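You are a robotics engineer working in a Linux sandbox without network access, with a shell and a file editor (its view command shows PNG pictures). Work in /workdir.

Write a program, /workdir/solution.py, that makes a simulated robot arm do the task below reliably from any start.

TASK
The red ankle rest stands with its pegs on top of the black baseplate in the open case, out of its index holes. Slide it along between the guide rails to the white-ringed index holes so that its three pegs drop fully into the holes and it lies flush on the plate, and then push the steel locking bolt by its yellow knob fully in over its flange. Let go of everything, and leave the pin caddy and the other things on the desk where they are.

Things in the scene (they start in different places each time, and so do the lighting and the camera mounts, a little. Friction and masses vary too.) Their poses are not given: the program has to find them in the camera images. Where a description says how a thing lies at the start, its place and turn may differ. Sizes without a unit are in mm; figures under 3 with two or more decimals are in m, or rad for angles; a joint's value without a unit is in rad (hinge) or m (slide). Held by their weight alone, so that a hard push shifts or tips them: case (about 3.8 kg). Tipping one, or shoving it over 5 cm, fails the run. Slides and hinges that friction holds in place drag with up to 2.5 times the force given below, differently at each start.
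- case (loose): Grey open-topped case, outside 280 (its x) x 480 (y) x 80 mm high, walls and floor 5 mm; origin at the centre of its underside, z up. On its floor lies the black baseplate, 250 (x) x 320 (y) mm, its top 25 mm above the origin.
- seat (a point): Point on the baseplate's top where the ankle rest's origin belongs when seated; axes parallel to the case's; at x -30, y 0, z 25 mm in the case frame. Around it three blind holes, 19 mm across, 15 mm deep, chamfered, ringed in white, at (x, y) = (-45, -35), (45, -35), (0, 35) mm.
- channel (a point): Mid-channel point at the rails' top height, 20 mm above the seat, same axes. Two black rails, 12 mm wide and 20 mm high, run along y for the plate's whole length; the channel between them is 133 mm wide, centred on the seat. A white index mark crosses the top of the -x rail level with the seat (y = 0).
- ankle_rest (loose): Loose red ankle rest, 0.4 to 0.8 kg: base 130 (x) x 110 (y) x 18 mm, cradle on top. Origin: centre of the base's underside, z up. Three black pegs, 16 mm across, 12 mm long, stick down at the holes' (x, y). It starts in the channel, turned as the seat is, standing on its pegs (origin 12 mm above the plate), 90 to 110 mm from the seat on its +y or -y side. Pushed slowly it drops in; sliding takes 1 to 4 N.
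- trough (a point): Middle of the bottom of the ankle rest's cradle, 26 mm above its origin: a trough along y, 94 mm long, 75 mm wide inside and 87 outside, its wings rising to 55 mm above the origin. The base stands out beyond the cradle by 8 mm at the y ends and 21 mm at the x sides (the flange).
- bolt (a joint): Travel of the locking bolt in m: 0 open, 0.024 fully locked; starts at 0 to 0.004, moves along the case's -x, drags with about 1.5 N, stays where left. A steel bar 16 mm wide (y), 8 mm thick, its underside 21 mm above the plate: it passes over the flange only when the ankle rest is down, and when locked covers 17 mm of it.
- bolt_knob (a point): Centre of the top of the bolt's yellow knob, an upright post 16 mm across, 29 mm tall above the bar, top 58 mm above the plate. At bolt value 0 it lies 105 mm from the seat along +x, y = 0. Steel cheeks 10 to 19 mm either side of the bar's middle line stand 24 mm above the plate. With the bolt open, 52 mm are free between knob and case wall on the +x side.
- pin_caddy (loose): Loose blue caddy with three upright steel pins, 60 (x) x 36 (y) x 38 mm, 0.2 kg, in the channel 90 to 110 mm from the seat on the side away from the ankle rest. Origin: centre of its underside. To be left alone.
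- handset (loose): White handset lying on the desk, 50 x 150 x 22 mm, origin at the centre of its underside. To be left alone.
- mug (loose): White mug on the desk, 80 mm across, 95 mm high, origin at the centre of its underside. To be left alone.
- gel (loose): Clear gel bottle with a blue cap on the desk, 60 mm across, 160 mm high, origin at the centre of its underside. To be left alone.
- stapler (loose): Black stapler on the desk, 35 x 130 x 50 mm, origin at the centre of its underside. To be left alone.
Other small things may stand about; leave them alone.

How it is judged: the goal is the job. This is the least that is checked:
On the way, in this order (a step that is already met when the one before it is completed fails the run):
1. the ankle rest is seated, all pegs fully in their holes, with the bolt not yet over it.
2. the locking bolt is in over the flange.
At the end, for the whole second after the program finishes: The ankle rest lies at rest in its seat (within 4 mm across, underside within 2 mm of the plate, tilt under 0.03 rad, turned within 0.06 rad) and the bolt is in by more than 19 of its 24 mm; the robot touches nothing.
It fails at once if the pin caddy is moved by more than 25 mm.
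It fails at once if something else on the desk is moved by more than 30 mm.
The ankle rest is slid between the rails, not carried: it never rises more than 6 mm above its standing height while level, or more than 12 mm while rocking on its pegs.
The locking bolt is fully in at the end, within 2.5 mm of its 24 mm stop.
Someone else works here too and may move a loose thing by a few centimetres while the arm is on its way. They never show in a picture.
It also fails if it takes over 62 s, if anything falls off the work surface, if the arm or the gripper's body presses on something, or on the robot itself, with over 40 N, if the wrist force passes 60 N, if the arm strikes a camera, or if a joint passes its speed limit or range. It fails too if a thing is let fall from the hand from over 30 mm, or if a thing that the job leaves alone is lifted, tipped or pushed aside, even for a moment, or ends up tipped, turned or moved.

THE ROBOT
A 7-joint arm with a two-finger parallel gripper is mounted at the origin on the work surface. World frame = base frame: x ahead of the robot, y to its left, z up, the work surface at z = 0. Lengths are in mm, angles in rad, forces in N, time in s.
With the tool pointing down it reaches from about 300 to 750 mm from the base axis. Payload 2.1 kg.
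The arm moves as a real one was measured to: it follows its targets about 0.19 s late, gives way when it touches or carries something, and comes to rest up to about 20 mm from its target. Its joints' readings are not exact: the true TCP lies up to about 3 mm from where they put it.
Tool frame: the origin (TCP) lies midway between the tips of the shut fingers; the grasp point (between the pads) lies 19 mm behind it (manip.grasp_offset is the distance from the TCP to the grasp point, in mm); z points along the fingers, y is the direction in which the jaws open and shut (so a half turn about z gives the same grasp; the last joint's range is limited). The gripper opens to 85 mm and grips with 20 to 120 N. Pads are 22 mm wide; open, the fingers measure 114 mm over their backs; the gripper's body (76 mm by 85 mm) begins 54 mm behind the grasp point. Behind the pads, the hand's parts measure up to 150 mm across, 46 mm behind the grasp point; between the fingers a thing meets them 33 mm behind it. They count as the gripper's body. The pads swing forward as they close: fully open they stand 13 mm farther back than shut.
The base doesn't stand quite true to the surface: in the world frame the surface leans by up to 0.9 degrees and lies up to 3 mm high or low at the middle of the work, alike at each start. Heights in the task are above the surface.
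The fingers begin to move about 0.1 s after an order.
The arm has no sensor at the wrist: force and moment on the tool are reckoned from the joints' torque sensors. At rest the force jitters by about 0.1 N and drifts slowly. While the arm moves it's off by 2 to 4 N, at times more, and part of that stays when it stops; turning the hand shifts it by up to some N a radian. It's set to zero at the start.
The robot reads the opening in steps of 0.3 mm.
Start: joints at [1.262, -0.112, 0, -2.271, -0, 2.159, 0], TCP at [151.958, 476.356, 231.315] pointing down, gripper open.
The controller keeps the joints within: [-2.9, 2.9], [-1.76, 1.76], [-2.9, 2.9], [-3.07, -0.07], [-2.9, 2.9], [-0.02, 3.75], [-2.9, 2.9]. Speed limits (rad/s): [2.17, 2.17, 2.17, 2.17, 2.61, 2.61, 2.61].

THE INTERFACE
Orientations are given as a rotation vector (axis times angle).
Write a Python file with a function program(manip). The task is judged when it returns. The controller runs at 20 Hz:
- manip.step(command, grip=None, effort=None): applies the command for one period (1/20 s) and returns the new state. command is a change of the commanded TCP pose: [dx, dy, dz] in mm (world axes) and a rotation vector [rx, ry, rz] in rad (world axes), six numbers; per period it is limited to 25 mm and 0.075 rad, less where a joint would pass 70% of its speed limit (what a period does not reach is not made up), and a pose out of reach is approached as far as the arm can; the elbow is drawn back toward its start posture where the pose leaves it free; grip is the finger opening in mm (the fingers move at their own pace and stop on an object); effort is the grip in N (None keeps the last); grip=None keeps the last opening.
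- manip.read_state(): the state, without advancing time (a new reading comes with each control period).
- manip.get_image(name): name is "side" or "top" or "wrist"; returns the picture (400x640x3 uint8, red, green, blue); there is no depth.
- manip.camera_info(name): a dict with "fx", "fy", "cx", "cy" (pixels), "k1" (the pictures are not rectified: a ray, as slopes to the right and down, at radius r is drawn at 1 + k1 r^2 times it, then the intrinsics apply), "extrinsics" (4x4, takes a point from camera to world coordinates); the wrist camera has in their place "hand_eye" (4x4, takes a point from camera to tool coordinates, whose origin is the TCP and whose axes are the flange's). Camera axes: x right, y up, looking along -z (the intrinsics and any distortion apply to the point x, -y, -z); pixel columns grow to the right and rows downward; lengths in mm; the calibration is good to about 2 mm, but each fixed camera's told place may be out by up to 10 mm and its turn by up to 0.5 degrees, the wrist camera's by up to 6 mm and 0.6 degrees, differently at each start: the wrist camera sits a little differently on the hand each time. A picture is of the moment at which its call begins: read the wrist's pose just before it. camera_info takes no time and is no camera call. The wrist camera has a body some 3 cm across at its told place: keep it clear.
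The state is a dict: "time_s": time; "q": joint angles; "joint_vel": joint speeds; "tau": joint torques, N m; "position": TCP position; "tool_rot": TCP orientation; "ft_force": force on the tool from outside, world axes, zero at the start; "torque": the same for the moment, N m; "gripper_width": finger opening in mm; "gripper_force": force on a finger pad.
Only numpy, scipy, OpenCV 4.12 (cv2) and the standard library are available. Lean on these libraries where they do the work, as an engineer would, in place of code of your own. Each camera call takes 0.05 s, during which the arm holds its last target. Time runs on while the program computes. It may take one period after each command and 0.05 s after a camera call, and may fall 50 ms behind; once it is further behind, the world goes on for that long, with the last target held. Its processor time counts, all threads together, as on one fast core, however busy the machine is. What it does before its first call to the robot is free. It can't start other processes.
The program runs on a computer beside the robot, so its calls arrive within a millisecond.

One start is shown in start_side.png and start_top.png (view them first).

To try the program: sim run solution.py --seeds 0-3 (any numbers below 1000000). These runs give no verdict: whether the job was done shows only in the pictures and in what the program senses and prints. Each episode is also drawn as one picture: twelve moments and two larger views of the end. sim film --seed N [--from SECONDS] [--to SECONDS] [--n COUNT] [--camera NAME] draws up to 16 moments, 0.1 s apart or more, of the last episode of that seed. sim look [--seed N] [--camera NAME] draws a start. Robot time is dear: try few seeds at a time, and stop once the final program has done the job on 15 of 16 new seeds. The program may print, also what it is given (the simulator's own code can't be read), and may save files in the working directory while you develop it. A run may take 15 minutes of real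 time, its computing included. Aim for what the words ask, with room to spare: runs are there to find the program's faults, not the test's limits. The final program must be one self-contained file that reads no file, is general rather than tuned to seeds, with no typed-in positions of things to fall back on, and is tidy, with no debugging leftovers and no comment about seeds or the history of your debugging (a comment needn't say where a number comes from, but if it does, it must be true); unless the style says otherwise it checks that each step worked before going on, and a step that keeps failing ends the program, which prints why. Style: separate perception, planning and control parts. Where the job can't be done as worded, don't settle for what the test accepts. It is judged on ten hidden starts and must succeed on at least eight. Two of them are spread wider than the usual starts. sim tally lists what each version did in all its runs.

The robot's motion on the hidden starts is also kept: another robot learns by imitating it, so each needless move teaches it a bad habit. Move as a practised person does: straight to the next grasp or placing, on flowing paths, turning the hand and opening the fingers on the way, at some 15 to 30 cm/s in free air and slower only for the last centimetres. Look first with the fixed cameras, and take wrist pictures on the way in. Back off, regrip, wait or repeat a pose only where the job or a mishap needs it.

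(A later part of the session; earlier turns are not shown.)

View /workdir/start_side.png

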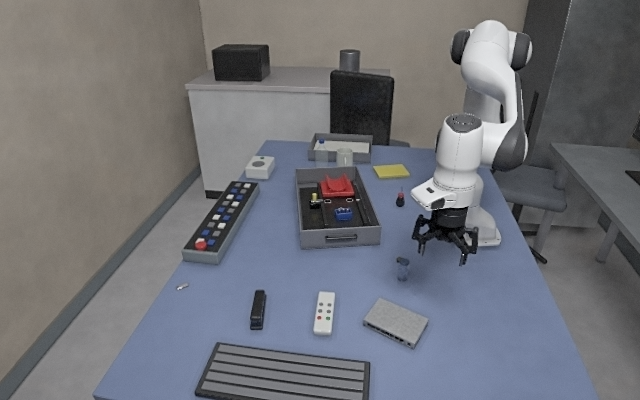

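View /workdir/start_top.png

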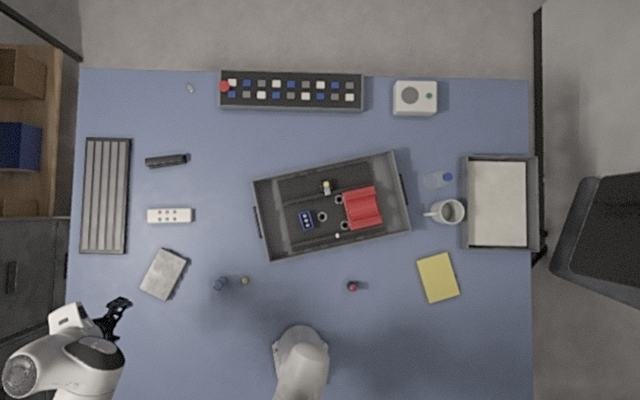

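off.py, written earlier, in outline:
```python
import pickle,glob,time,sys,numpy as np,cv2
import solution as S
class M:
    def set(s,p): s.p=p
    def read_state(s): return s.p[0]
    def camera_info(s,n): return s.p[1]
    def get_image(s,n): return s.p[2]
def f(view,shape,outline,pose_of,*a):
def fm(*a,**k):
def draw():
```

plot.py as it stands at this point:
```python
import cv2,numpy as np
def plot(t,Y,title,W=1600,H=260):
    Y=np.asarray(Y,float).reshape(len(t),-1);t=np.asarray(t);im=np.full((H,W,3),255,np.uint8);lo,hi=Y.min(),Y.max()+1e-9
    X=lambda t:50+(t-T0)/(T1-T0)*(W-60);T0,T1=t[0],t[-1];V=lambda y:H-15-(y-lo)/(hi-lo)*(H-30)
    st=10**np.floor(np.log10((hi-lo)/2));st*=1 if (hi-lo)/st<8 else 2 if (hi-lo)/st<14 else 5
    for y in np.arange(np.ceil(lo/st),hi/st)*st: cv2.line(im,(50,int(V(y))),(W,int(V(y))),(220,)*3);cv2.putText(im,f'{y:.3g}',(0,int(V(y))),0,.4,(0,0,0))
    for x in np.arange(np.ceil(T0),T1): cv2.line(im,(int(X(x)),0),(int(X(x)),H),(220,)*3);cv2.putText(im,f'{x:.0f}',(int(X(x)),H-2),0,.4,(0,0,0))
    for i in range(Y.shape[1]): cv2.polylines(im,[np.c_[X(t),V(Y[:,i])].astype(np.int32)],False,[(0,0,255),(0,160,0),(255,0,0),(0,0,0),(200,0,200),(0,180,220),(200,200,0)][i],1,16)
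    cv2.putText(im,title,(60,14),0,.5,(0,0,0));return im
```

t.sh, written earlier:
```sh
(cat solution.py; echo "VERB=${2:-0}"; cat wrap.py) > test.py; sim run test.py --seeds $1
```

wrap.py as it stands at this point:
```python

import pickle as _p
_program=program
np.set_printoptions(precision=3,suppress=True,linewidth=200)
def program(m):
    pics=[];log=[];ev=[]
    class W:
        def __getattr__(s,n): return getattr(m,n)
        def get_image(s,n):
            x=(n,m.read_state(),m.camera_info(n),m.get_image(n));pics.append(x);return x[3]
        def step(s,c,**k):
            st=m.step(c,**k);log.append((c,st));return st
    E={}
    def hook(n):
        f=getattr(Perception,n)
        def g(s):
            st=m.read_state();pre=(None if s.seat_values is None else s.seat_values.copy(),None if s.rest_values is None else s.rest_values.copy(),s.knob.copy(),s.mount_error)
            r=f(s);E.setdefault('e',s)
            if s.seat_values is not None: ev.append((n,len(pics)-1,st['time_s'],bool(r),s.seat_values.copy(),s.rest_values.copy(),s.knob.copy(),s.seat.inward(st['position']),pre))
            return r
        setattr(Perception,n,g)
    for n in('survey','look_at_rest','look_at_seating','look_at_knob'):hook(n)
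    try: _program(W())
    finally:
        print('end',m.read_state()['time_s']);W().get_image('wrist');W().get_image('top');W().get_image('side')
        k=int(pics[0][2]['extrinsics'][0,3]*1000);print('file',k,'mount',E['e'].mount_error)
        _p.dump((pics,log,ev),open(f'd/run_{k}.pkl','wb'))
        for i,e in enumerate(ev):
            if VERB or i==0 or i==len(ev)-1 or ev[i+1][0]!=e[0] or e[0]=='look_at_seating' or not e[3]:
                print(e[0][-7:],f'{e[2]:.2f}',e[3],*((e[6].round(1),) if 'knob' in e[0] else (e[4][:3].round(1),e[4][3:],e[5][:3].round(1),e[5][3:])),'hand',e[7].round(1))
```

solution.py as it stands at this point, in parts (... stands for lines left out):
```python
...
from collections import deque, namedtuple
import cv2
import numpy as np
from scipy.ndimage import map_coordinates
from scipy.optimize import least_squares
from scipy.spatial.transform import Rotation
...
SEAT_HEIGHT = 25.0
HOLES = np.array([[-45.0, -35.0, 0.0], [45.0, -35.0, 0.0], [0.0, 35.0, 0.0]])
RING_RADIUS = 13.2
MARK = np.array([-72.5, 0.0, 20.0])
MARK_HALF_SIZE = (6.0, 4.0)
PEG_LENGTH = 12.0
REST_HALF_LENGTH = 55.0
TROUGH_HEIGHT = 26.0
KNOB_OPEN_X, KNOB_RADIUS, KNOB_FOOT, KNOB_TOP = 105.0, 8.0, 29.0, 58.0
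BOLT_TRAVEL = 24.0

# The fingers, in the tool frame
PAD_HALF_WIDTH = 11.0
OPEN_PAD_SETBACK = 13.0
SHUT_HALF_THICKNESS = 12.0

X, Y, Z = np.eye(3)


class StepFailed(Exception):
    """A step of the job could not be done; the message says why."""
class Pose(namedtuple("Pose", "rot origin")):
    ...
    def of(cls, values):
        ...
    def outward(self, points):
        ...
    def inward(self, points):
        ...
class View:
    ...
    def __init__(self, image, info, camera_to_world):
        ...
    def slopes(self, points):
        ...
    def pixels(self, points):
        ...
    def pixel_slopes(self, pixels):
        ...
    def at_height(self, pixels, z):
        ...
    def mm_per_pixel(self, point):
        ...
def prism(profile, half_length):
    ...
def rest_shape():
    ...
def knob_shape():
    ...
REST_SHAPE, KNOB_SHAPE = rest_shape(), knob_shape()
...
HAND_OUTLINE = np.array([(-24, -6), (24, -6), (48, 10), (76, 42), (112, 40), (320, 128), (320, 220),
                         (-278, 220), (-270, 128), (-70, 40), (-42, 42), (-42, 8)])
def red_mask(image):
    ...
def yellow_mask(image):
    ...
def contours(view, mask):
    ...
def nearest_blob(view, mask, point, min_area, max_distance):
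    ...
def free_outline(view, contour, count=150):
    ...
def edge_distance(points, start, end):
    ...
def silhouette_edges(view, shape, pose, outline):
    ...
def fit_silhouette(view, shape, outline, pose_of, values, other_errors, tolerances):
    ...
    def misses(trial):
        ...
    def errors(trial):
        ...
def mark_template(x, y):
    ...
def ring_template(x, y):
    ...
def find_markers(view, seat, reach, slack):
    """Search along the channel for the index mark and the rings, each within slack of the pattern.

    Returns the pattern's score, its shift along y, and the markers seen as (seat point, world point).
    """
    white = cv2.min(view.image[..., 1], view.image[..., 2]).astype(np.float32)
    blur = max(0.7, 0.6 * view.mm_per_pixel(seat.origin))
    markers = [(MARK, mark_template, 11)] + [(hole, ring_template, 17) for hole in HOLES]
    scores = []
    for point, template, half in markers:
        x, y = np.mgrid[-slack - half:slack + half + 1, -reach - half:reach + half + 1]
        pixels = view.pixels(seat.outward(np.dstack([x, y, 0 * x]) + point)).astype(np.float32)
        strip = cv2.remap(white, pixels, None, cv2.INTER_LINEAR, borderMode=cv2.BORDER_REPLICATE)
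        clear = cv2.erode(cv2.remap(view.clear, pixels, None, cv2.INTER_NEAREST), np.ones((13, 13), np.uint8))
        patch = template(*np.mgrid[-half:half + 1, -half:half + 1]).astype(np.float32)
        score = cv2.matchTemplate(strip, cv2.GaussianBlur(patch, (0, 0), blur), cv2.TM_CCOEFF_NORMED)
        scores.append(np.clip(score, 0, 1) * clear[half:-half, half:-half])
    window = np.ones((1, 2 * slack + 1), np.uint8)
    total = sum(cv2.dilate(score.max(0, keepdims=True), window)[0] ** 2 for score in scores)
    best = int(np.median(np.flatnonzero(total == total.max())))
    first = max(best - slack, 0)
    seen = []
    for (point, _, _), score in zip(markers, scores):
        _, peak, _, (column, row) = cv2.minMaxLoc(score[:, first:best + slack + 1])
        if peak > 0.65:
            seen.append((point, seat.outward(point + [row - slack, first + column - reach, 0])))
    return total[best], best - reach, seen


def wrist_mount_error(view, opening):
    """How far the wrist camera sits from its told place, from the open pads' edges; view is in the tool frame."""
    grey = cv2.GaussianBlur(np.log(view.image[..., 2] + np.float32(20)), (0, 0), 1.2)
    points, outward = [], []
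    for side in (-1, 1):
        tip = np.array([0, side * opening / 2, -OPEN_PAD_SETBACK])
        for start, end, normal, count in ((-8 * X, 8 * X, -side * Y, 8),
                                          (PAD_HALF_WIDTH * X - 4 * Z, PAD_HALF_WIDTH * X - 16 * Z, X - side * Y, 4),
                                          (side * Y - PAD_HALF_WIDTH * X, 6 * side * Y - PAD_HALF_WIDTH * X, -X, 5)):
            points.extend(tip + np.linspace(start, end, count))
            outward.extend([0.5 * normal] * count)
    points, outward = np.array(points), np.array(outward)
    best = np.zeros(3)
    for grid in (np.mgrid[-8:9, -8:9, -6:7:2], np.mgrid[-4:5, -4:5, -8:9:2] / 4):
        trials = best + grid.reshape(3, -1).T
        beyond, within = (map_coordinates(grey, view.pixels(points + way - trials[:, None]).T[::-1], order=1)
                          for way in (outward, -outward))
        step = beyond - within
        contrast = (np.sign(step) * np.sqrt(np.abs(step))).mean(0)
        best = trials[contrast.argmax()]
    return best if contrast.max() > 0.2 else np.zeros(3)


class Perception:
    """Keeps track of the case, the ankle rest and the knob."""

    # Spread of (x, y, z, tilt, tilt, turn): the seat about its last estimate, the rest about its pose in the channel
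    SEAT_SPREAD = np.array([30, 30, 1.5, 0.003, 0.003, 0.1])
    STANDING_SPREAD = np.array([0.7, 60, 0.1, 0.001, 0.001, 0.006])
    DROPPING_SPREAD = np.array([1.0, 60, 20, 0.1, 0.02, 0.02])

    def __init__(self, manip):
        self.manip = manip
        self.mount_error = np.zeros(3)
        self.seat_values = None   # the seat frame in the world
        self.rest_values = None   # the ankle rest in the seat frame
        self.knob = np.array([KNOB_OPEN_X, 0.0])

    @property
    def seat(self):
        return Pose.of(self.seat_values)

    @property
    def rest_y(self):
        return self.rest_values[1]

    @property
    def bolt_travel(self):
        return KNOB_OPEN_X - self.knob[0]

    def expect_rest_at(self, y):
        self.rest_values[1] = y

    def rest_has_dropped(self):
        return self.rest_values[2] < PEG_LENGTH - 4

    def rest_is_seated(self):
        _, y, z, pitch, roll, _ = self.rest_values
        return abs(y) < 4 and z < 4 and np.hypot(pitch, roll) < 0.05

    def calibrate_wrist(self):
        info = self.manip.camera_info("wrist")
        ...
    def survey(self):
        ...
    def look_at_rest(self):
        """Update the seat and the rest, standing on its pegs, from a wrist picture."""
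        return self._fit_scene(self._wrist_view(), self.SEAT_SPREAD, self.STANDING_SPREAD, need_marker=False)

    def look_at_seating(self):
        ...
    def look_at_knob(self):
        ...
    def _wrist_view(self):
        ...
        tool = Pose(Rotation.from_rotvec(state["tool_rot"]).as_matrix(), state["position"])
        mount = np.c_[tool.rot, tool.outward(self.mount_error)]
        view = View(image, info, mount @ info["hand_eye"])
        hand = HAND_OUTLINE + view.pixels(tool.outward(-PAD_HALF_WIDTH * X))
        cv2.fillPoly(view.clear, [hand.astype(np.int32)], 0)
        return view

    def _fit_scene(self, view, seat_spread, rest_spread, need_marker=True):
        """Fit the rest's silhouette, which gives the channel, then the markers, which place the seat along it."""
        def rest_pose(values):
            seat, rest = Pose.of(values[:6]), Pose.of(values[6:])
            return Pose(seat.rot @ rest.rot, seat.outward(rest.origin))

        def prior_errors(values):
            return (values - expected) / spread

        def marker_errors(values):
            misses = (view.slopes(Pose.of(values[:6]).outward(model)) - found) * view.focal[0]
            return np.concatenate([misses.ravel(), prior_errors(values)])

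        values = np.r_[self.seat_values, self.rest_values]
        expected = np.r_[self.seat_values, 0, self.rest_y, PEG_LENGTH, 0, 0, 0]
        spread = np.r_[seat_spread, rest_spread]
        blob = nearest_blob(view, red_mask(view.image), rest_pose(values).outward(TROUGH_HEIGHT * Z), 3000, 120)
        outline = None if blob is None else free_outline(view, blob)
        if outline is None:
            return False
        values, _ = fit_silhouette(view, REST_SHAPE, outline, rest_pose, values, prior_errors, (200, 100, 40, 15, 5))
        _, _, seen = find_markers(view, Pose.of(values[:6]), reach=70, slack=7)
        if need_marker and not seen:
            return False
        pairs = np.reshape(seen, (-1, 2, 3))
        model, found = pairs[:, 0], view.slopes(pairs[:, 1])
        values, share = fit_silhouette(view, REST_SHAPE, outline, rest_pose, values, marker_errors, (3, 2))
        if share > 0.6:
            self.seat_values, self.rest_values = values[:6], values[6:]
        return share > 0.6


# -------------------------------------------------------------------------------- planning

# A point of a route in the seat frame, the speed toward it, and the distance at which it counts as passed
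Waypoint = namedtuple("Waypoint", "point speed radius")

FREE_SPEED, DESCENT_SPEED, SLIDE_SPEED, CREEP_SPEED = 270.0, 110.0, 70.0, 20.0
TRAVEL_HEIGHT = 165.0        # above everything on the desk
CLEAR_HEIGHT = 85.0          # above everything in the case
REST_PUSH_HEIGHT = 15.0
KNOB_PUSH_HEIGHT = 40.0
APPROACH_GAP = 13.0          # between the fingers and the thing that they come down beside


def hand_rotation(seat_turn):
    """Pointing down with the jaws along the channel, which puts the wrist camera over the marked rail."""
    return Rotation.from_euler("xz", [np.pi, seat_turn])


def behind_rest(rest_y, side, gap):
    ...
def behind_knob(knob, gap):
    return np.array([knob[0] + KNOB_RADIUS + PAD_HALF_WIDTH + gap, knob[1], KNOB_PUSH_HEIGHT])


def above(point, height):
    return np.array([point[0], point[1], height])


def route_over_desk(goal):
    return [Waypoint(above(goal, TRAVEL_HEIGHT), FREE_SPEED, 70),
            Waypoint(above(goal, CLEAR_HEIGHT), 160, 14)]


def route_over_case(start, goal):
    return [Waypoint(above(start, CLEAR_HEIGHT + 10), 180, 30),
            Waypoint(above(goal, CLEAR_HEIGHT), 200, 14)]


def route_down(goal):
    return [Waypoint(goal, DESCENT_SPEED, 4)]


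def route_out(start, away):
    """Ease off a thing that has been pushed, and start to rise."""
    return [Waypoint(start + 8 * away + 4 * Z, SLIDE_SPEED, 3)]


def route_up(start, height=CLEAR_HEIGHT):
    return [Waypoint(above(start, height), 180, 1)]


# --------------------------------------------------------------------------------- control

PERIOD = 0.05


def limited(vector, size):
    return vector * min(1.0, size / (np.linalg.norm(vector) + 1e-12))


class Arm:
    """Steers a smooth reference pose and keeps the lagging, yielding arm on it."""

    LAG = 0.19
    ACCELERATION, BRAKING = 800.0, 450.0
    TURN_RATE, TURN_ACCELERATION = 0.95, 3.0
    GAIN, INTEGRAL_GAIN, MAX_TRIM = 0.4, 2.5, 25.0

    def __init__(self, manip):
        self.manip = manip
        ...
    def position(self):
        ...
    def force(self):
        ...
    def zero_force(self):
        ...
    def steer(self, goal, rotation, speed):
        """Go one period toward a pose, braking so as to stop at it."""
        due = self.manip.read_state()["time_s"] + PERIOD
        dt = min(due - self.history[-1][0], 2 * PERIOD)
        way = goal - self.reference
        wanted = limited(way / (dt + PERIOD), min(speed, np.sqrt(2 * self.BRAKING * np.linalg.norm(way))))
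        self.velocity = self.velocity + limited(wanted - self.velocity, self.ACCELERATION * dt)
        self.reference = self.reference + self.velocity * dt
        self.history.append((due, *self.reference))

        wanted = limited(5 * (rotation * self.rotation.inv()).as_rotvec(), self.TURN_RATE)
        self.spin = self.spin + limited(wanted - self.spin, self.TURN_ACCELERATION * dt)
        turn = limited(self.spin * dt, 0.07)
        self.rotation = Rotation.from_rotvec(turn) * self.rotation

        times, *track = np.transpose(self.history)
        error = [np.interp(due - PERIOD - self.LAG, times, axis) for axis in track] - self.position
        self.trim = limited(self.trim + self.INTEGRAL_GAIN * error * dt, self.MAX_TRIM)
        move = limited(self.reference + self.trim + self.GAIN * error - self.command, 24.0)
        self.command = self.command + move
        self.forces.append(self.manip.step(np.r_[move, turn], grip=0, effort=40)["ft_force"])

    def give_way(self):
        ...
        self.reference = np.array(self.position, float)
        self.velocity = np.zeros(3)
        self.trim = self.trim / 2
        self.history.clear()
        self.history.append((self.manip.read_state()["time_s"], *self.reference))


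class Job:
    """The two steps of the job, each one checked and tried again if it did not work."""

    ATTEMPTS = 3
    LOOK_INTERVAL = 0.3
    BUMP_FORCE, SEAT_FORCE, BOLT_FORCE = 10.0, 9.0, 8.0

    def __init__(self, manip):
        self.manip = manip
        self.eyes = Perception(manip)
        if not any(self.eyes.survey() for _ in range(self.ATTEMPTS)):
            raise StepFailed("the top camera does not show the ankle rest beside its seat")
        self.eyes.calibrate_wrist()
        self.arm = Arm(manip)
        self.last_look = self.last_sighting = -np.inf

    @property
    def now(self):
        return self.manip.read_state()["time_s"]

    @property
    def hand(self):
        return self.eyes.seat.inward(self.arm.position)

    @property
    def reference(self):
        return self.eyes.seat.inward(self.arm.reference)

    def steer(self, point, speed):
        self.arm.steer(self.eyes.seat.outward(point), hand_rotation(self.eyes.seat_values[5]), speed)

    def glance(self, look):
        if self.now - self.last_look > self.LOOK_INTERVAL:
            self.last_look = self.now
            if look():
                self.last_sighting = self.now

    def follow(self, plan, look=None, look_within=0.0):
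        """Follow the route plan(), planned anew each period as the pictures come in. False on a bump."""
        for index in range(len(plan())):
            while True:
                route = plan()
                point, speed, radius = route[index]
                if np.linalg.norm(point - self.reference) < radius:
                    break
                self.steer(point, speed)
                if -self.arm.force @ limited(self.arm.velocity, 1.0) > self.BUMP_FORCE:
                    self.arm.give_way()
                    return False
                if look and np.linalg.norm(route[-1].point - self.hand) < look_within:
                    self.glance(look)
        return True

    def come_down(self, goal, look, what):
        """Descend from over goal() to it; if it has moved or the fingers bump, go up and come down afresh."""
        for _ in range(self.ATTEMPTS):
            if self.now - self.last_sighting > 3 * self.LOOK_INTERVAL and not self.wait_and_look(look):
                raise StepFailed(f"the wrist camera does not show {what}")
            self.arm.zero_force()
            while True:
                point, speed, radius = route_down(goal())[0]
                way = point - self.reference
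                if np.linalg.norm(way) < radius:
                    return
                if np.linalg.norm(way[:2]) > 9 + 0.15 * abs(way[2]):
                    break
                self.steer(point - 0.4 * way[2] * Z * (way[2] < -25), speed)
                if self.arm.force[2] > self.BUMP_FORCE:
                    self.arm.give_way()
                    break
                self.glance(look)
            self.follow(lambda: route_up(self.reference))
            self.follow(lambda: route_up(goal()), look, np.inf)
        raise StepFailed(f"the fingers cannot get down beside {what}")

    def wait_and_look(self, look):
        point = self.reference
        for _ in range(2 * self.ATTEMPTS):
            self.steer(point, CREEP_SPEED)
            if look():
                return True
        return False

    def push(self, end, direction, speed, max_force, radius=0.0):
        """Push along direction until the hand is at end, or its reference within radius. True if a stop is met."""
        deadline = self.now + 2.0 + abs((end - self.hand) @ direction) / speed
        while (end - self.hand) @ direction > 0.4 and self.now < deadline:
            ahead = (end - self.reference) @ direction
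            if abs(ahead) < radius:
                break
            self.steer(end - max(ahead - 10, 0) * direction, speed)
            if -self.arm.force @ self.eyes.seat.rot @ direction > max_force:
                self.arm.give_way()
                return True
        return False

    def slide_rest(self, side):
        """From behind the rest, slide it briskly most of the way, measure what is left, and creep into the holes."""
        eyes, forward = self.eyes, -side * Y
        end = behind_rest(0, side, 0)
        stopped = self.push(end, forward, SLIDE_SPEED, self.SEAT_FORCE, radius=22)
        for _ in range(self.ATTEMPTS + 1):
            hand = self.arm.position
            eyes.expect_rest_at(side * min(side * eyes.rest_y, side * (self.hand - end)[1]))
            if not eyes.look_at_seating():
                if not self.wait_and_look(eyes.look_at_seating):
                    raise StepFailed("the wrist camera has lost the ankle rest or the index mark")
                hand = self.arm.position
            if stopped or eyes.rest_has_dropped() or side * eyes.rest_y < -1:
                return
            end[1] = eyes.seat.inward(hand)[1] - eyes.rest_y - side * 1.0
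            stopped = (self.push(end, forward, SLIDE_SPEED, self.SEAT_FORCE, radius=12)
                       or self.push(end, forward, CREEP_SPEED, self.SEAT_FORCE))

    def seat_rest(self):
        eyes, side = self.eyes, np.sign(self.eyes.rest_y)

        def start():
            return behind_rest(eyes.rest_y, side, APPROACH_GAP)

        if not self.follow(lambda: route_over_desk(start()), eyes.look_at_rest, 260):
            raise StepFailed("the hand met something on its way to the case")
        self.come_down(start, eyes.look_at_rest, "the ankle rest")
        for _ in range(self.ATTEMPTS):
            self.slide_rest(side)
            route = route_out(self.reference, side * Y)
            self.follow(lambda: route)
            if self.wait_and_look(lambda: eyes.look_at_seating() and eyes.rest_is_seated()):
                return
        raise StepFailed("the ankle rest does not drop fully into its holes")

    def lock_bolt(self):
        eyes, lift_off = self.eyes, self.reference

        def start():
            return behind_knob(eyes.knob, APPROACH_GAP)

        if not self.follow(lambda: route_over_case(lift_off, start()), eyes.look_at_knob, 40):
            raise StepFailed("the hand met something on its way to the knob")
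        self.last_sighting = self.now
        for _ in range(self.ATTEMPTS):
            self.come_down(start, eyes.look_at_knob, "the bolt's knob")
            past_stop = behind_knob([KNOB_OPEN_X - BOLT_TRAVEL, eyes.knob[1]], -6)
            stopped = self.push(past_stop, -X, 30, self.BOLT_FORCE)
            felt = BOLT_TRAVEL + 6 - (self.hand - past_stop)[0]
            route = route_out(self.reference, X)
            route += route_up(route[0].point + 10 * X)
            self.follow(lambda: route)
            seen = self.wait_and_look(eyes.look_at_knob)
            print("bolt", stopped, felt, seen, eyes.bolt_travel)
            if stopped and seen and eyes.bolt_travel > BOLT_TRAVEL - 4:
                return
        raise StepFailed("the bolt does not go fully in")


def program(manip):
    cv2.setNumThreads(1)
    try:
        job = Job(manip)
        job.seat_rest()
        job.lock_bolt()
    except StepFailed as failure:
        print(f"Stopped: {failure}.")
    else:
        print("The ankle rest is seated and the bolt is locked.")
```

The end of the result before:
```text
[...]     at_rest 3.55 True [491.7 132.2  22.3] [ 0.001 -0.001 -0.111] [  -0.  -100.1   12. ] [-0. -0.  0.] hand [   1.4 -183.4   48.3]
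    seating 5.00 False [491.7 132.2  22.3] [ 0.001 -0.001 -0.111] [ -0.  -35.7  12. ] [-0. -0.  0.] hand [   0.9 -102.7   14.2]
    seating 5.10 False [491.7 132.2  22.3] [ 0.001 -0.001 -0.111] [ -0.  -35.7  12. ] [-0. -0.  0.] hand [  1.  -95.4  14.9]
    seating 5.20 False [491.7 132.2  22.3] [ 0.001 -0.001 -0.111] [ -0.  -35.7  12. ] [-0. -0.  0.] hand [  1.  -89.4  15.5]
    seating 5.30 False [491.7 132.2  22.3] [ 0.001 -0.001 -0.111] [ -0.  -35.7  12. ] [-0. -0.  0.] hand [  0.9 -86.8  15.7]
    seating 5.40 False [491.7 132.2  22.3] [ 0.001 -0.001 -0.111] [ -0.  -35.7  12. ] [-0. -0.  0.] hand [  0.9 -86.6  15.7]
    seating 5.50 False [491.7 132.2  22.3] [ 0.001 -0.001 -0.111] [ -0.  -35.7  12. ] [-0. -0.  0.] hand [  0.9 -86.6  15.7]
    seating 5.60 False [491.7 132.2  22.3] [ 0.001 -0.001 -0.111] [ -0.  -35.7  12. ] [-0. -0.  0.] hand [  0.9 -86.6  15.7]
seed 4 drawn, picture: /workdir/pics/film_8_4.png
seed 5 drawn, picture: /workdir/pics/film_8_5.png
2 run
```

```bash
cd /workdir; cat > rp.py <<'E'
from off import *
from plot import plot
def replay(k,sel=lambda e:True,verbose=True):
    pics,log,ev=pickle.load(open(f'd/run_{k}.pkl','rb'));m=M();P=S.Perception(m);ims=[]
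    for e in ev[1:]:
        if not sel(e): continue
        P.seat_values,P.rest_values,P.knob,P.mount_error=[x.copy() for x in e[8]];m.set(pics[e[1]][1:]);last.setdefault('seen',[]);ok=getattr(P,e[0])()
        if verbose: print(k,e[0],e[2],ok,P.seat_values[:3],P.rest_values,P.knob,last.get('mk'),round(last['share'],2))
        ims.append(draw())
    return ims
def curves(k):
    pics,log,ev=pickle.load(open(f'd/run_{k}.pkl','rb'));seat=S.Pose.of(ev[-1][4])
    t=[l[1]['time_s'] for l in log];p=seat.inward([l[1]['position'] for l in log]);v=np.gradient(p,t,axis=0)
    return [plot(t,p.clip(-200,200),'p'),plot(t,np.c_[v,np.linalg.norm(v,axis=1)],'v'),plot(t,np.array([l[1]['ft_force'] for l in log])@seat.rot,'F')]
E
python3 -c "
from rp import *
sheet(replay(402349,lambda e:e[2]>3.2 and e[2]!=5.85)+replay(412583,lambda e:3.5<e[2]<5.05 or e[2]>5.55),'d/m.png');cv2.imwrite('d/p.png',np.vstack(curves(402349)))"
```

View /workdir/d/m.png

View /workdir/d/p.png

```text
402349 look_at_rest 3.3 True [541.96  -61.741  24.705] [ -0.236 101.982  11.995   0.     -0.     -0.002] [105.   0.] (1.08, 1) 1.0
402349 look_at_seating 4.85 True [540.907 -60.745  24.705] [-1.665 33.024 10.992  0.012 -0.001  0.004] [105.   0.] (0.75, 1) 0.95
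402349 look_at_seating 5.7 True [540.371 -59.727  24.705] [ 0.863 -1.056 -1.274  0.008 -0.006  0.004] [105.   0.] (0.69, 1) 0.95
402349 look_at_knob 7.15 True [540.254 -59.738  24.705] [ 0.872 -0.985 -1.345  0.012 -0.005  0.005] [101.892  -2.931] (0.69, 1) 1.0
402349 look_at_knob 7.5 True [540.254 -59.738  24.705] [ 0.872 -0.985 -1.345  0.012 -0.005  0.005] [101.728  -2.929] (0.69, 1) 1.0
402349 look_at_knob 10.05 True [540.254 -59.738  24.705] [ 0.872 -0.985 -1.345  0.012 -0.005  0.005] [81.057 -2.727] (0.69, 1) 1.0
412583 look_at_rest 3.55 True [491.748 132.229  22.348] [  -0.    -100.113   12.      -0.      -0.       0.   ] [105.   0.] (0.06, 0) 0.92
412583 look_at_seating 5.0 False [491.748 132.229  22.348] [ -0.    -35.674  12.     -0.     -0.      0.   ] [105.   0.] (0.12, 0) 1.0
412583 look_at_seating 5.6 False [491.748 132.229  22.348] [ -0.    -35.674  12.     -0.     -0.      0.   ] [105.   0.] (0.15, 0) 1.0
```

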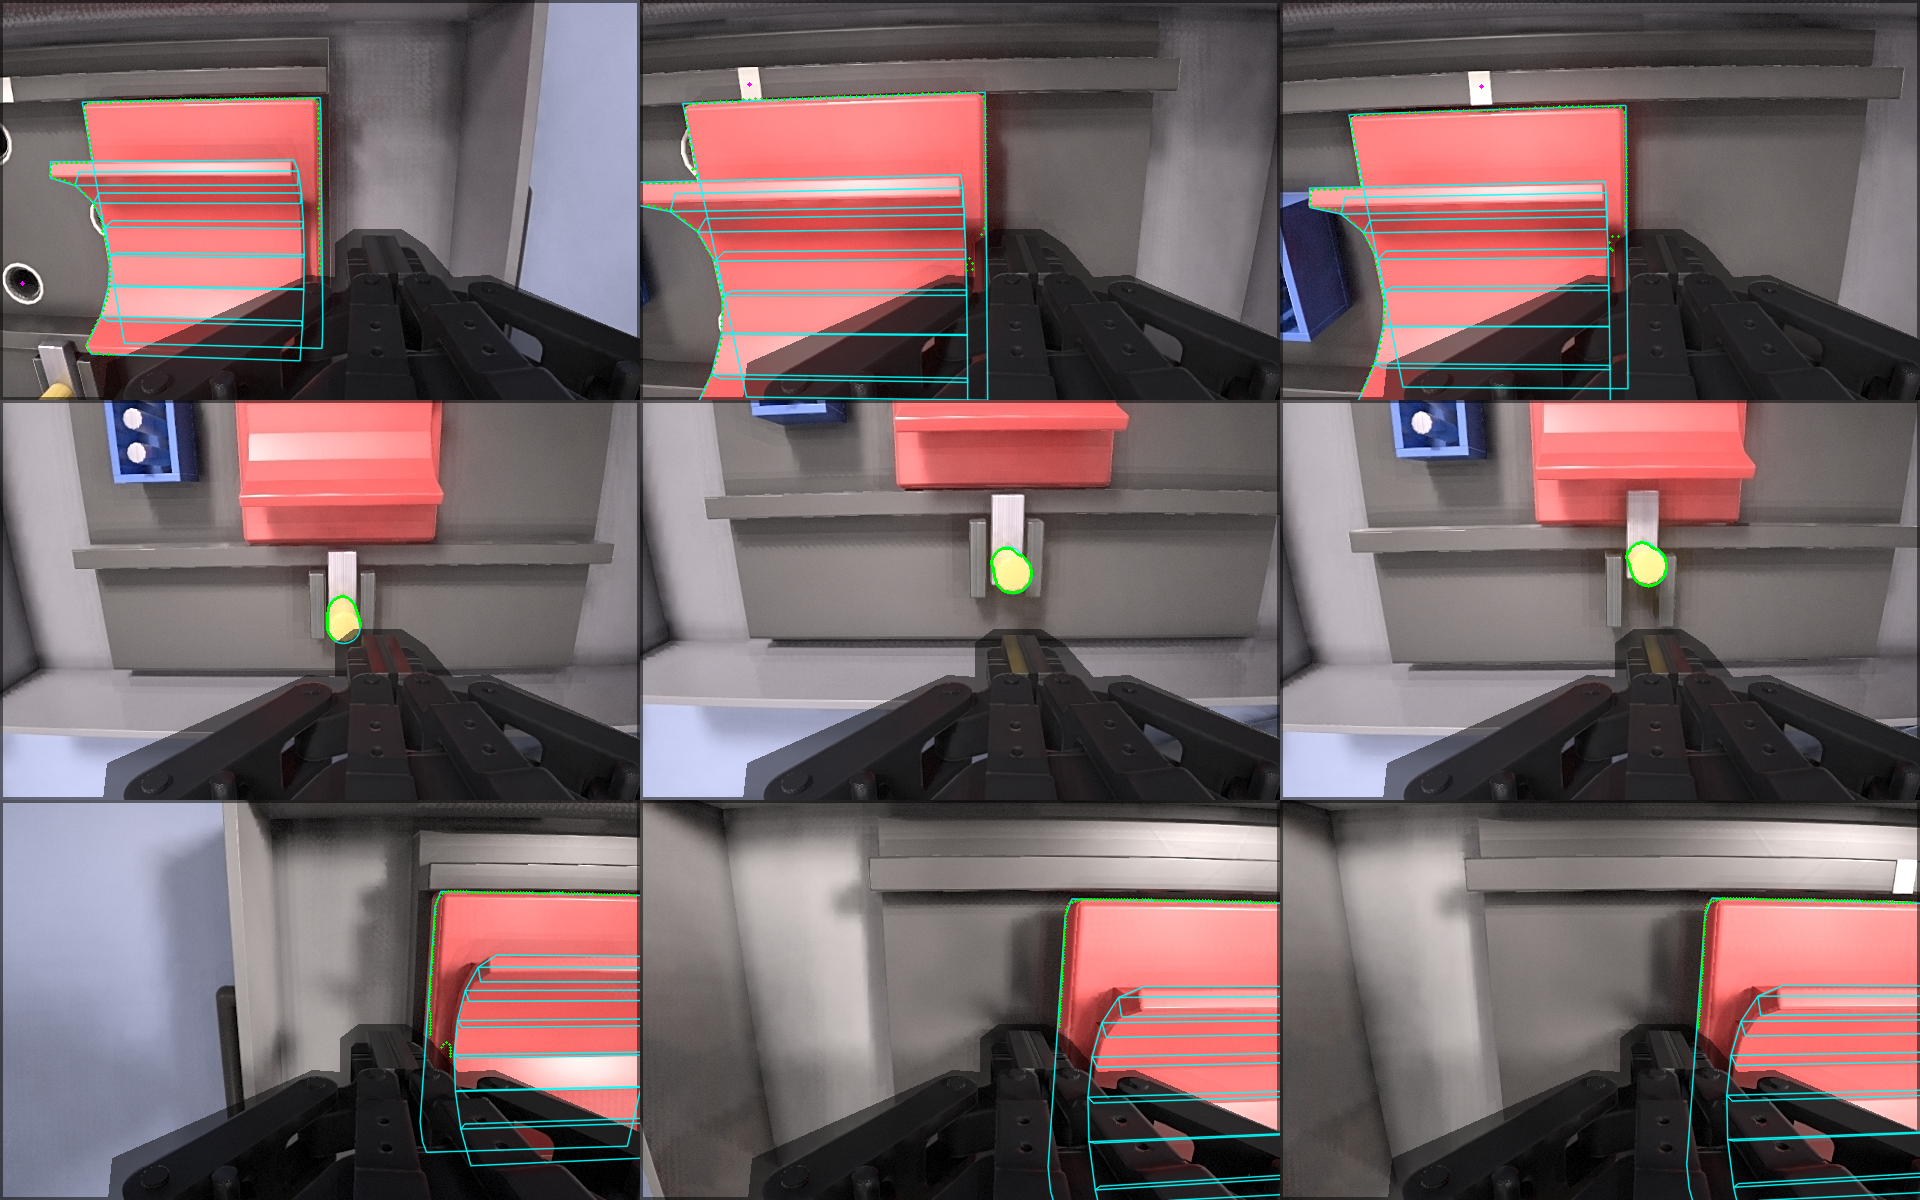

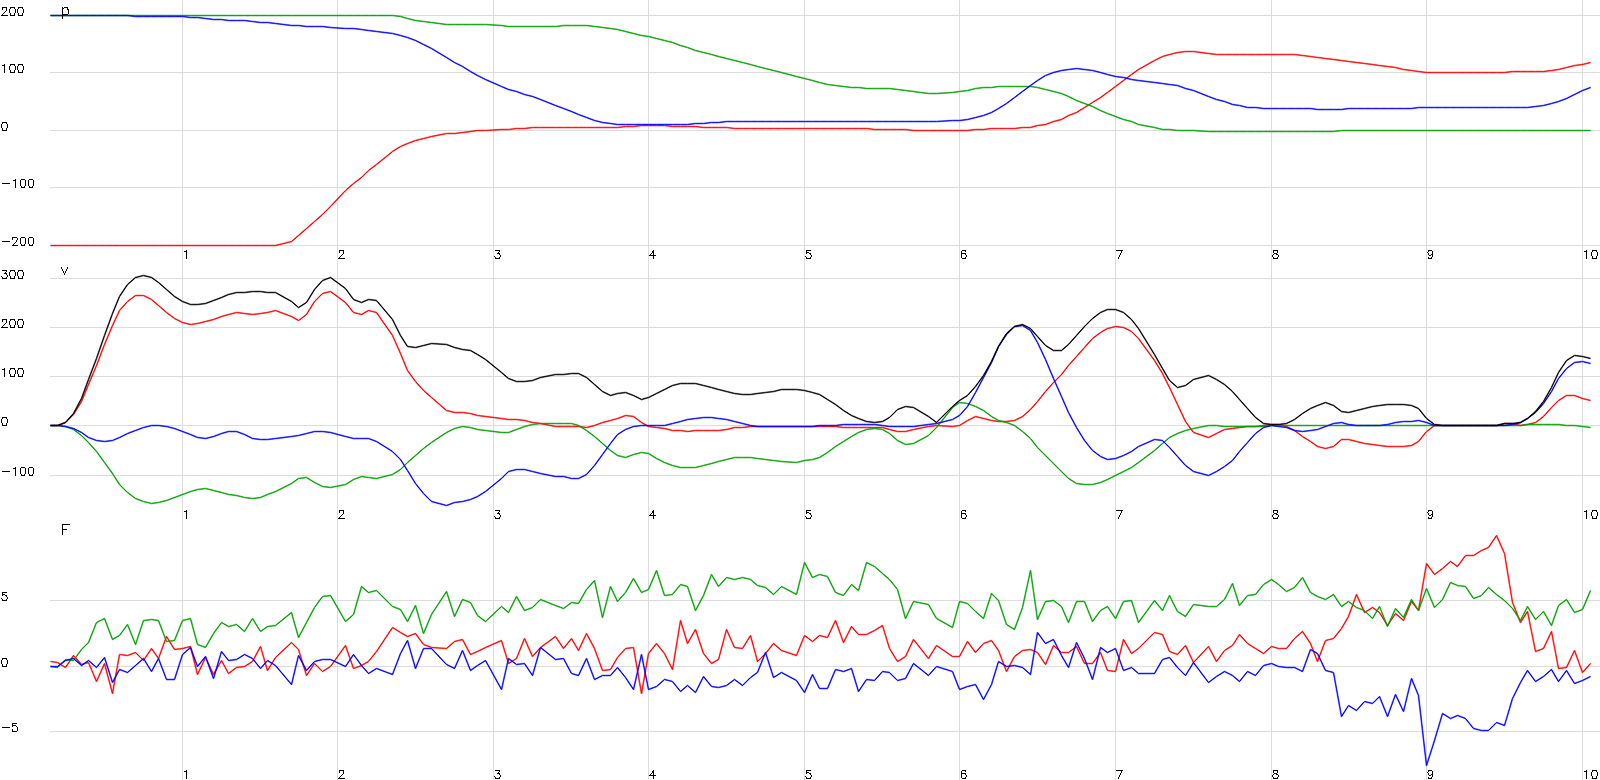

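```bash
cd /workdir; python3 - <<'E'
s=open('solution.py').read()
def rep(a,b):
    global s
    assert a in s,a
    s=s.replace(a,b)
rep("""        if need_marker and not seen:
            return False
""","")
rep(", need_marker=True","");rep(", need_marker=False","")
rep("""    white = cv2.min(view.image[..., 1], view.image[..., 2]).astype(np.float32)
""","""    r, g, b = cv2.split(view.image)
    white = cv2.addWeighted(cv2.min(g, b), 1.4, r, -0.4, 0, dtype=cv2.CV_32F)
""")
rep("""        clear = cv2.erode(cv2.remap""","""        strip = np.maximum(strip - np.median(strip, axis=1, keepdims=True), -25)   # takes out the rails' long edges
        clear = cv2.erode(cv2.remap""")
rep('''    def rest_has_dropped(self):
        return self.rest_values[2] < PEG_LENGTH - 4

''','')
rep("return abs(y) < 4 and z < 4 and np.hypot(pitch, roll) < 0.05","return abs(y) < 5 and z < 4 and np.hypot(pitch, roll) < 0.05")
rep("SHUT_HALF_THICKNESS = 12.0","SHUT_HALF_THICKNESS = 13.0")
rep("REST_PUSH_HEIGHT = 15.0","REST_PUSH_HEIGHT = 16.0")
a=s.index("FREE_SPEED, DESC");b=s.index("def hand_rotation")
s=s[:a]+'''FREE_SPEED, NEAR_SPEED, DESCENT_SPEED = 260.0, 180.0, 110.0
SLIDE_SPEED, BOLT_SPEED, CREEP_SPEED = 75.0, 30.0, 20.0
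TRAVEL_HEIGHT = 165.0        # above everything on the desk
LOOK_HEIGHT = 130.0          # the wrist camera sees the rest and the index mark together
CLEAR_HEIGHT = 85.0          # above everything in the case
REST_PUSH_HEIGHT = 16.0
KNOB_PUSH_HEIGHT = 41.0
APPROACH_GAP = 13.0          # between the fingers and the thing that they come down beside
REST_OVERTRAVEL = 5.0        # once it has dropped, the base is level with the fingers' thinner tips
BOLT_OVERTRAVEL = 6.0
CREEP_LENGTH = 10.0


'''+s[b:]
a=s.index("def route_over_desk");b=s.index("# --------------------------------------------------------------------------------- control")
s=s[:a]+'''def route_over_desk(goal):
    return [Waypoint(above(goal, TRAVEL_HEIGHT), FREE_SPEED, 70), *route_over(goal)]


def route_over(goal, height=CLEAR_HEIGHT, radius=12):
    return [Waypoint(above(goal, height), NEAR_SPEED, radius)]


def route_out(start, away, radius):
    """Ease off a thing that has been pushed, and rise out of the case."""
    return [Waypoint(start + 10 * away + 4 * Z, SLIDE_SPEED, 3), *route_over(start + 14 * away, radius=radius)]


def slide_speed(remaining):
    """Brisk along the channel, slow enough over the holes for the pegs to drop."""
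    return np.clip(CREEP_SPEED + 2.5 * (remaining - CREEP_LENGTH), CREEP_SPEED, SLIDE_SPEED)


def lined_up(way):
    """Whether the way to a goal is steep enough to pass the things beside it."""
    return np.linalg.norm(way[:2]) < 9 + 0.15 * abs(way[2])


'''+s[b:]
rep("    LAG = 0.19\n","    LAGS = np.array([0.10, 0.18, 0.26])\n")
rep("error = [np.interp(due - PERIOD - self.LAG, times, axis) for axis in track]","error = [np.interp(due - PERIOD - self.LAGS, times, axis).mean() for axis in track]")
a=s.index("class Job");b=s.index("def program")
s=s[:a]+'''class Job:
    """The two steps of the job, each one checked, and tried again if it did not work."""

    ATTEMPTS = 3
    LOOK_INTERVAL = 0.28
    COLLISION_FORCE, LANDING_FORCE, STOP_FORCE = 18.0, 9.0, 7.5

    def __init__(self, manip):
        self.manip = manip
        self.eyes = Perception(manip)
        if not any(self.eyes.survey() for _ in range(self.ATTEMPTS)):
            raise StepFailed("the top camera does not show the ankle rest beside its seat")
        self.eyes.calibrate_wrist()
        self.arm = Arm(manip)
        self.last_look = -np.inf
        self.last_sighting = {}

    @property
    def now(self):
        return self.manip.read_state()["time_s"]

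    @property
    def hand(self):
        return self.eyes.seat.inward(self.arm.position)

    @property
    def reference(self):
        return self.eyes.seat.inward(self.arm.reference)

    def steer(self, point, speed):
        self.arm.steer(self.eyes.seat.outward(point), hand_rotation(self.eyes.seat_values[5]), speed)

    def glance(self, look):
        """Take a picture in passing, if one is due."""
        if self.now - self.last_look > self.LOOK_INTERVAL:
            self.last_look = self.now
            if look():
                self.last_sighting[look] = self.now

    def look_from_above(self, point, look, what):
        """Go up for a full view, where a picture taken in passing would not do."""
        self.follow(lambda: route_over(point, LOOK_HEIGHT, 1))
        if not any(look() for _ in range(self.ATTEMPTS)):
            raise StepFailed(f"the wrist camera does not show {what}")

    def follow(self, plan, look=None, look_within=0.0, until=lambda: False):
        """Follow the route plan(), which is planned anew each period as the pictures come in."""
        for index in range(len(plan())):
            while not until():
                route = plan()
                point, speed, radius = route[index]
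                if np.linalg.norm(point - self.reference) < radius:
                    break
                self.steer(point, speed)
                if -self.arm.force @ limited(self.arm.velocity, 1.0) > self.COLLISION_FORCE:
                    self.arm.give_way()
                    self.steer(self.reference, speed)
                    raise StepFailed("the hand met something in what should be free air")
                if np.linalg.norm(route[-1].point - self.hand) < look_within:
                    self.glance(look)

    def descend(self, goal, look):
        """Go down to goal(), watching it. False if it moves aside or the fingers land on something."""
        self.arm.zero_force()
        while np.linalg.norm(goal() - self.reference) > 4:
            if not lined_up(goal() - self.reference):
                return False
            drop = (self.reference - goal())[2]
            self.steer(goal() + 0.6 * max(drop - 25, 0) * Z, DESCENT_SPEED)   # aiming short lines the hand up early
            if self.arm.force[2] > self.LANDING_FORCE:
                self.arm.give_way()
                return False
            self.glance(look)
        return True

    def come_down(self, goal, look, what):
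        """From over goal(), get down to it, on the strength of a fresh picture."""
        fresh = self.now - self.last_sighting.get(look, -np.inf) < 3 * self.LOOK_INTERVAL
        if (fresh or look()) and self.descend(goal, look):
            return
        for _ in range(self.ATTEMPTS - 1):
            self.look_from_above(self.reference, look, what)
            self.follow(lambda: route_over(goal()))
            if self.descend(goal, look):
                return
        self.lift_off(0 * Z, radius=1)
        raise StepFailed(f"the fingers cannot get down beside {what}")

    def push(self, end, direction, speed_at):
        """Push along direction until the hand is at end or meets a stop. True if it met a stop."""
        deadline = self.now + 2.0 + (end - self.hand) @ direction / CREEP_SPEED
        while (end - self.hand) @ direction > 0.5 and self.now < deadline:
            remaining = (end - self.reference) @ direction
            self.steer(end - max(remaining - 12, 0) * direction, speed_at(remaining))
            if -self.arm.force @ self.eyes.seat.rot @ direction > self.STOP_FORCE:
                self.arm.give_way()
                return True
        return False

    def lift_off(self, away, radius):
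        route = route_out(self.reference, away, radius)
        self.follow(lambda: route)

    def slide_rest(self, side, look):
        """Come down behind the rest and slide it to the seat."""
        eyes = self.eyes
        self.come_down(lambda: behind_rest(eyes.rest_y, side, APPROACH_GAP), look, "the ankle rest")
        self.push(behind_rest(0, side, -REST_OVERTRAVEL), -side * Y, slide_speed)
        eyes.expect_rest_at(side * max(side * (self.hand - behind_rest(0, side, 0))[1], 0))
        self.lift_off(side * Y, radius=25)

    def press_rest(self):
        """Press on the trough of a rest that hangs in the mouths of its holes."""
        end = np.array([0, self.eyes.rest_y, TROUGH_HEIGHT - 5])
        self.follow(lambda: route_over(end, radius=3))
        self.arm.zero_force()
        self.push(end, -Z, lambda remaining: slide_speed(remaining - PEG_LENGTH))
        self.lift_off(Z, radius=25)

    def seated_in_passing(self):
        """Set off for the knob, and check the rest as soon as the camera is high enough to see all of it."""
        eyes, start = self.eyes, self.reference
        self.follow(lambda: route_over(behind_knob(eyes.knob, APPROACH_GAP)),
                    until=lambda: self.hand[2] > CLEAR_HEIGHT - 20)
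        if not (eyes.look_at_seating() and eyes.rest_is_seated()):
            self.look_from_above(start, eyes.look_at_seating, "the ankle rest")
        return eyes.rest_is_seated()

    def seat_rest(self):
        eyes, side = self.eyes, np.sign(self.eyes.rest_y)
        self.follow(lambda: route_over_desk(behind_rest(eyes.rest_y, side, APPROACH_GAP)), eyes.look_at_rest, 260)
        for attempt in range(self.ATTEMPTS):
            if side * eyes.rest_y > 3:
                self.slide_rest(side, eyes.look_at_seating if attempt else eyes.look_at_rest)
            elif side * eyes.rest_y > -5:
                self.press_rest()
            else:
                raise StepFailed("the ankle rest is past its holes, and the caddy leaves no room to push it back")
            if self.seated_in_passing():
                return
        raise StepFailed("the ankle rest does not drop fully into its holes")

    def lock_bolt(self):
        """Push the knob until the bolt's stop is felt, and see that it has gone the whole way."""
        eyes, open_x = self.eyes, -np.inf

        def start():
            return behind_knob(eyes.knob, APPROACH_GAP)

        self.follow(lambda: route_over(start(), radius=5))
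        for _ in range(self.ATTEMPTS):
            self.come_down(start, eyes.look_at_knob, "the bolt's knob")
            open_x = max(open_x, eyes.knob[0])
            end = behind_knob([open_x - BOLT_TRAVEL, eyes.knob[1]], -BOLT_OVERTRAVEL)
            met_stop = self.push(end, -X, lambda remaining: BOLT_SPEED)
            self.lift_off(X, radius=1)
            if not eyes.look_at_knob():
                self.look_from_above(self.reference, eyes.look_at_knob, "the bolt's knob")
            if met_stop and open_x - eyes.knob[0] > BOLT_TRAVEL - BOLT_START_PLAY - 2:
                return
            self.follow(lambda: route_over(start(), radius=5))
        raise StepFailed("the bolt does not go fully in")


'''+s[b:]
rep("BOLT_TRAVEL = 24.0","BOLT_TRAVEL, BOLT_START_PLAY = 24.0, 4.0")
rep('''    @property
    def bolt_travel(self):
        return KNOB_OPEN_X - self.knob[0]

''','')
rep("""        fresh = self.now - self.last_sighting.get(look, -np.inf) < 3 * self.LOOK_INTERVAL
        if (fresh or look()) and self.descend(goal, look):
""","""        self.glance(look)
        fresh = self.now - self.last_sighting.get(look, -np.inf) < 3 * self.LOOK_INTERVAL
        if fresh and self.descend(goal, look):
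""")
open('solution.py','w').write(s)
E
python3 off.py | cut -c1-170; python3 -c "
from rp import *
replay(402349,lambda e:3<e[2]<6);replay(412583,lambda e:e[2]>5.3)" && sh t.sh 5-7
```

```text
True [531.184 187.744  25.      0.     -0.      0.221] [-0.    90.255 12.     0.    -0.    -0.   ] (2.69, 3) [-4.25 -4.    2.  ] 0.075 0.018
True [535.771 -50.571  25.      0.     -0.     -0.206] [ -0.033 103.358  12.      0.     -0.     -0.   ] (2.98, 4) [-6.75  0.75  0.5 ] 0.073 0.017
True [533.271 -78.099  25.     -0.     -0.     -0.243] [ -0.083 108.68   12.      0.     -0.     -0.   ] (2.89, 4) [-5.25  1.75  2.5 ] 0.074 0.021
True [ 509.713 -103.565   25.      -0.      -0.       0.036] [ 0.016 92.458 12.    -0.    -0.    -0.   ] (2.85, 3) [-1.5   0.25  3.5 ] 0.079 0.019
True [492.512 132.125  25.      0.     -0.     -0.123] [  -0.016 -101.738   12.       0.      -0.      -0.   ] (2.69, 3) [ 2.25  1.5  -1.5 ]
5 True [494.971 128.544  23.897   0.001  -0.001  -0.109] [  -0.285 -101.444   11.988   -0.      -0.       0.001] (2.37, 3) 1.0 0.035
6 True [491.532 130.387  23.929   0.001  -0.001  -0.101] [   0.239 -101.972   12.001    0.       0.      -0.002] (0.74, 1) 1.0 0.039
7 True [491.898 130.574  23.539   0.001  -0.002  -0.107] [  -0.131 -103.559   11.998    0.      -0.      -0.001] (2.01, 2) 0.93 0.035
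8 True [491.769 131.274  22.348   0.001  -0.002  -0.11 ] [  -0.04  -103.552   11.995   -0.      -0.       0.   ] (1.22, 1) 0.8 0.035
9 True [491.986 131.546  21.763   0.001  -0.002  -0.112] [  -0.018 -103.443   11.997   -0.      -0.       0.   ] (1.2, 1) 0.89 0.034
11 True [492.017 131.607  21.466   0.001  -0.002  -0.113] [   0.006 -103.384   11.999   -0.      -0.      -0.   ] (1.16, 1) 0.93 0.035
14 True [491.984 131.643  21.749   0.001  -0.002  -0.113] [   0.    -102.676   12.001    0.       0.      -0.   ] (0.18, 0) 0.71 0.041
15 True [492.488 133.035  21.629   0.002  -0.003  -0.11 ] [  -0.22  -104.065   11.995    0.      -0.       0.   ] (1.92, 2) 1.0 0.034
16 True [492.598 132.283  21.629   0.002  -0.003  -0.11 ] [  -0.21  -103.354   12.487    0.011    0.001    0.001] (2.09, 3) 1.0 0.035
True [102.294  -0.32 ] 0.8679245283018868
True [102.912   0.105] 1.0
True [103.326  -1.602] 0.9863013698630136
True [532.656 -58.005  25.     -0.      0.     -0.213] [-0.036 98.674 12.    -0.     0.    -0.   ] (3.05, 4) [-0.75  0.   -3.5 ]
5 True [543.706 -60.394  25.46    0.     -0.     -0.211] [ 0.006 98.822 12.002  0.    -0.     0.   ] (0.03, 0) 0.94 0.037
6 True [543.583 -61.328  26.388   0.     -0.002  -0.195] [ -0.588 101.375  11.997   0.     -0.     -0.004] (2.59, 3) 0.94 0.038
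7 True [542.173 -61.863  26.016  -0.     -0.003  -0.202] [ -0.431 101.424  11.994   0.     -0.     -0.003] (2.82, 3) 1.0 0.035
8 True [541.98  -62.147  25.973   0.     -0.003  -0.201] [ -0.265 101.528  12.      0.     -0.     -0.003] (2.86, 3) 1.0 0.033
9 True [542.161 -61.921  25.961   0.     -0.004  -0.202] [ -0.43  101.26   11.999   0.     -0.     -0.002] (2.86, 3) 1.0 0.036
11 True [542.04  -62.215  25.866   0.001  -0.004  -0.202] [ -0.237 101.697  12.      0.     -0.     -0.003] (2.83, 3) 1.0 0.031
14 True [542.276 -62.454  24.719   0.001  -0.005  -0.199] [ -0.267 102.146  11.995   0.     -0.     -0.003] (2.7, 3) 1.0 0.032
15 True [541.113 -62.021  23.225  -0.001  -0.006  -0.2  ] [ -0.522 101.447  11.988  -0.     -0.     -0.002] (3.07, 4) 1.0 0.034
16 True [541.029 -61.948  23.225  -0.001  -0.006  -0.2  ] [ -0.81  101.602  11.766  -0.006  -0.001  -0.004] (2.99, 4) 1.0 0.034
True [101.101  -0.943] 1.0
False [101.101  -0.943] 1.0
True [101.603  -2.259] 1.0
402349 look_at_rest 3.3 True [541.96  -61.741  24.705] [ -0.236 101.982  11.995   0.     -0.     -0.002] [105.   0.] (0.96, 1) 1.0
402349 look_at_seating 4.85 True [540.907 -60.745  24.705] [-1.665 33.024 10.992  0.012 -0.001  0.004] [105.   0.] (1.04, 1) 0.95
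402349 look_at_seating 5.7 True [541.25  -59.897  24.705] [-0.001 -1.061 -1.255  0.008 -0.007  0.004] [105.   0.] (0.84, 1) 0.95
402349 look_at_seating 5.85 True [541.131 -59.909  24.705] [ 0.005 -0.99  -1.329  0.012 -0.005  0.005] [105.   0.] (0.88, 1) 0.98
412583 look_at_seating 5.4 True [493.893 135.884  22.348] [  0.002 -20.191  12.187   0.     -0.      0.002] [105.   0.] (0.31, 0) 1.0
412583 look_at_seating 5.5 True [493.887 135.884  22.348] [  0.002 -20.192  12.187   0.     -0.      0.003] [105.   0.] (0.32, 0) 1.0
412583 look_at_seating 5.6 True [493.871 135.887  22.348] [  0.002 -20.189  12.186   0.     -0.      0.003] [105.   0.] (0.3, 0) 1.0
seed 5: ran (11.4 s)
  peaks (forces smoothed over 0.04 s; joint_speed as a share of its limit): {'wrist_N': 8.9, 'joint_speed': 0.36}
  printed:
    The ankle rest is seated and the bolt is locked.
    end 9.95
    file 412583 mount [ 2.25  1.5  -1.5 ]
    survey 0.00 True [492.5 132.1  25. ] [ 0.    -0.    -0.123] [  -0.  -101.7   12. ] [ 0. -0. -0.] hand [-380.3  299.4  204.1]
    at_rest 3.70 True [491.8 132.3  21.8] [ 0.002 -0.002 -0.112] [ -0.  -99.9  12. ] [-0. -0.  0.] hand [   1.1 -182.7   37.7]
    seating 6.65 True [492.  132.5  21.8] [ 0.002 -0.002 -0.112] [-0.9 -0.8  3.1] [-0.037  0.006  0.005] hand [  9.  -73.3  74.6]
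    at_knob 9.90 True [82.5 -0.3] hand [114.6   4.4  67.7]
seed 6: ran (11.65 s)
  peaks (forces smoothed over 0.04 s; joint_speed as a share of its limit): {'wrist_N': 8.69, 'joint_speed': 0.36}
  printed:
    The ankle rest is seated and the bolt is locked.
    end 10.2
    file 437942 mount [-2.25  1.75  5.  ]
    survey 0.00 True [519.1  83.3  25. ] [-0.     0.    -0.057] [  0.  -98.2  12. ] [ 0.  0. -0.] hand [-389.3  370.8  204.1]
    at_rest 3.90 True [520.9  86.9  20.7] [ 0.001 -0.001 -0.056] [ -0.  -94.1  12. ] [ 0. -0.  0.] hand [   3.4 -179.    40.7]
    seating 6.80 True [521.2  88.1  20.7] [ 0.001 -0.001 -0.056] [ 0.7 -0.8  2.5] [-0.008 -0.008  0.   ] hand [  5.  -76.8  67.1]
    at_knob 10.15 True [83.4 -2.6] hand [116.3  -0.8  67.9]
seed 7: ran (11.8 s)
  peaks (forces smoothed over 0.04 s; joint_speed as a share of its limit): {'wrist_N': 10.33, 'joint_speed': 0.28}
  printed:
    The ankle rest is seated and the bolt is locked.
    end 10.35
    file 396384 mount [-2.   -1.75  2.5 ]
    survey 0.00 True [448.4  41.1  25. ] [ 0.     0.    -0.135] [ 0.1 99.  12. ] [-0.  0.  0.] hand [-352.3  390.9  204.1]
    at_rest 2.90 True [451.1  43.2  23.8] [-0.001 -0.008 -0.123] [-0.  99.7 12. ] [ 0. -0. -0.] hand [  1.1 181.4  37.8]
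    seating 5.85 False [451.1  43.2  23.8] [-0.001 -0.008 -0.123] [-0.  0. 12.] [ 0. -0. -0.] hand [ 4.  79.1 66.3]
    seating 6.40 True [449.9  43.1  23.8] [-0.001 -0.008 -0.123] [ 1.4 -0.8  0.2] [ 0.02  -0.01  -0.003] hand [ 12.5  71.3 119.1]
    at_knob 10.30 True [79.5 -1.4] hand [112.6   1.2  67.8]
seed 5 drawn, picture: /workdir/pics/film_11_5.png
seed 6 drawn, picture: /workdir/pics/film_11_6.png
seed 7 drawn, picture: /workdir/pics/film_11_7.png
3 run
```

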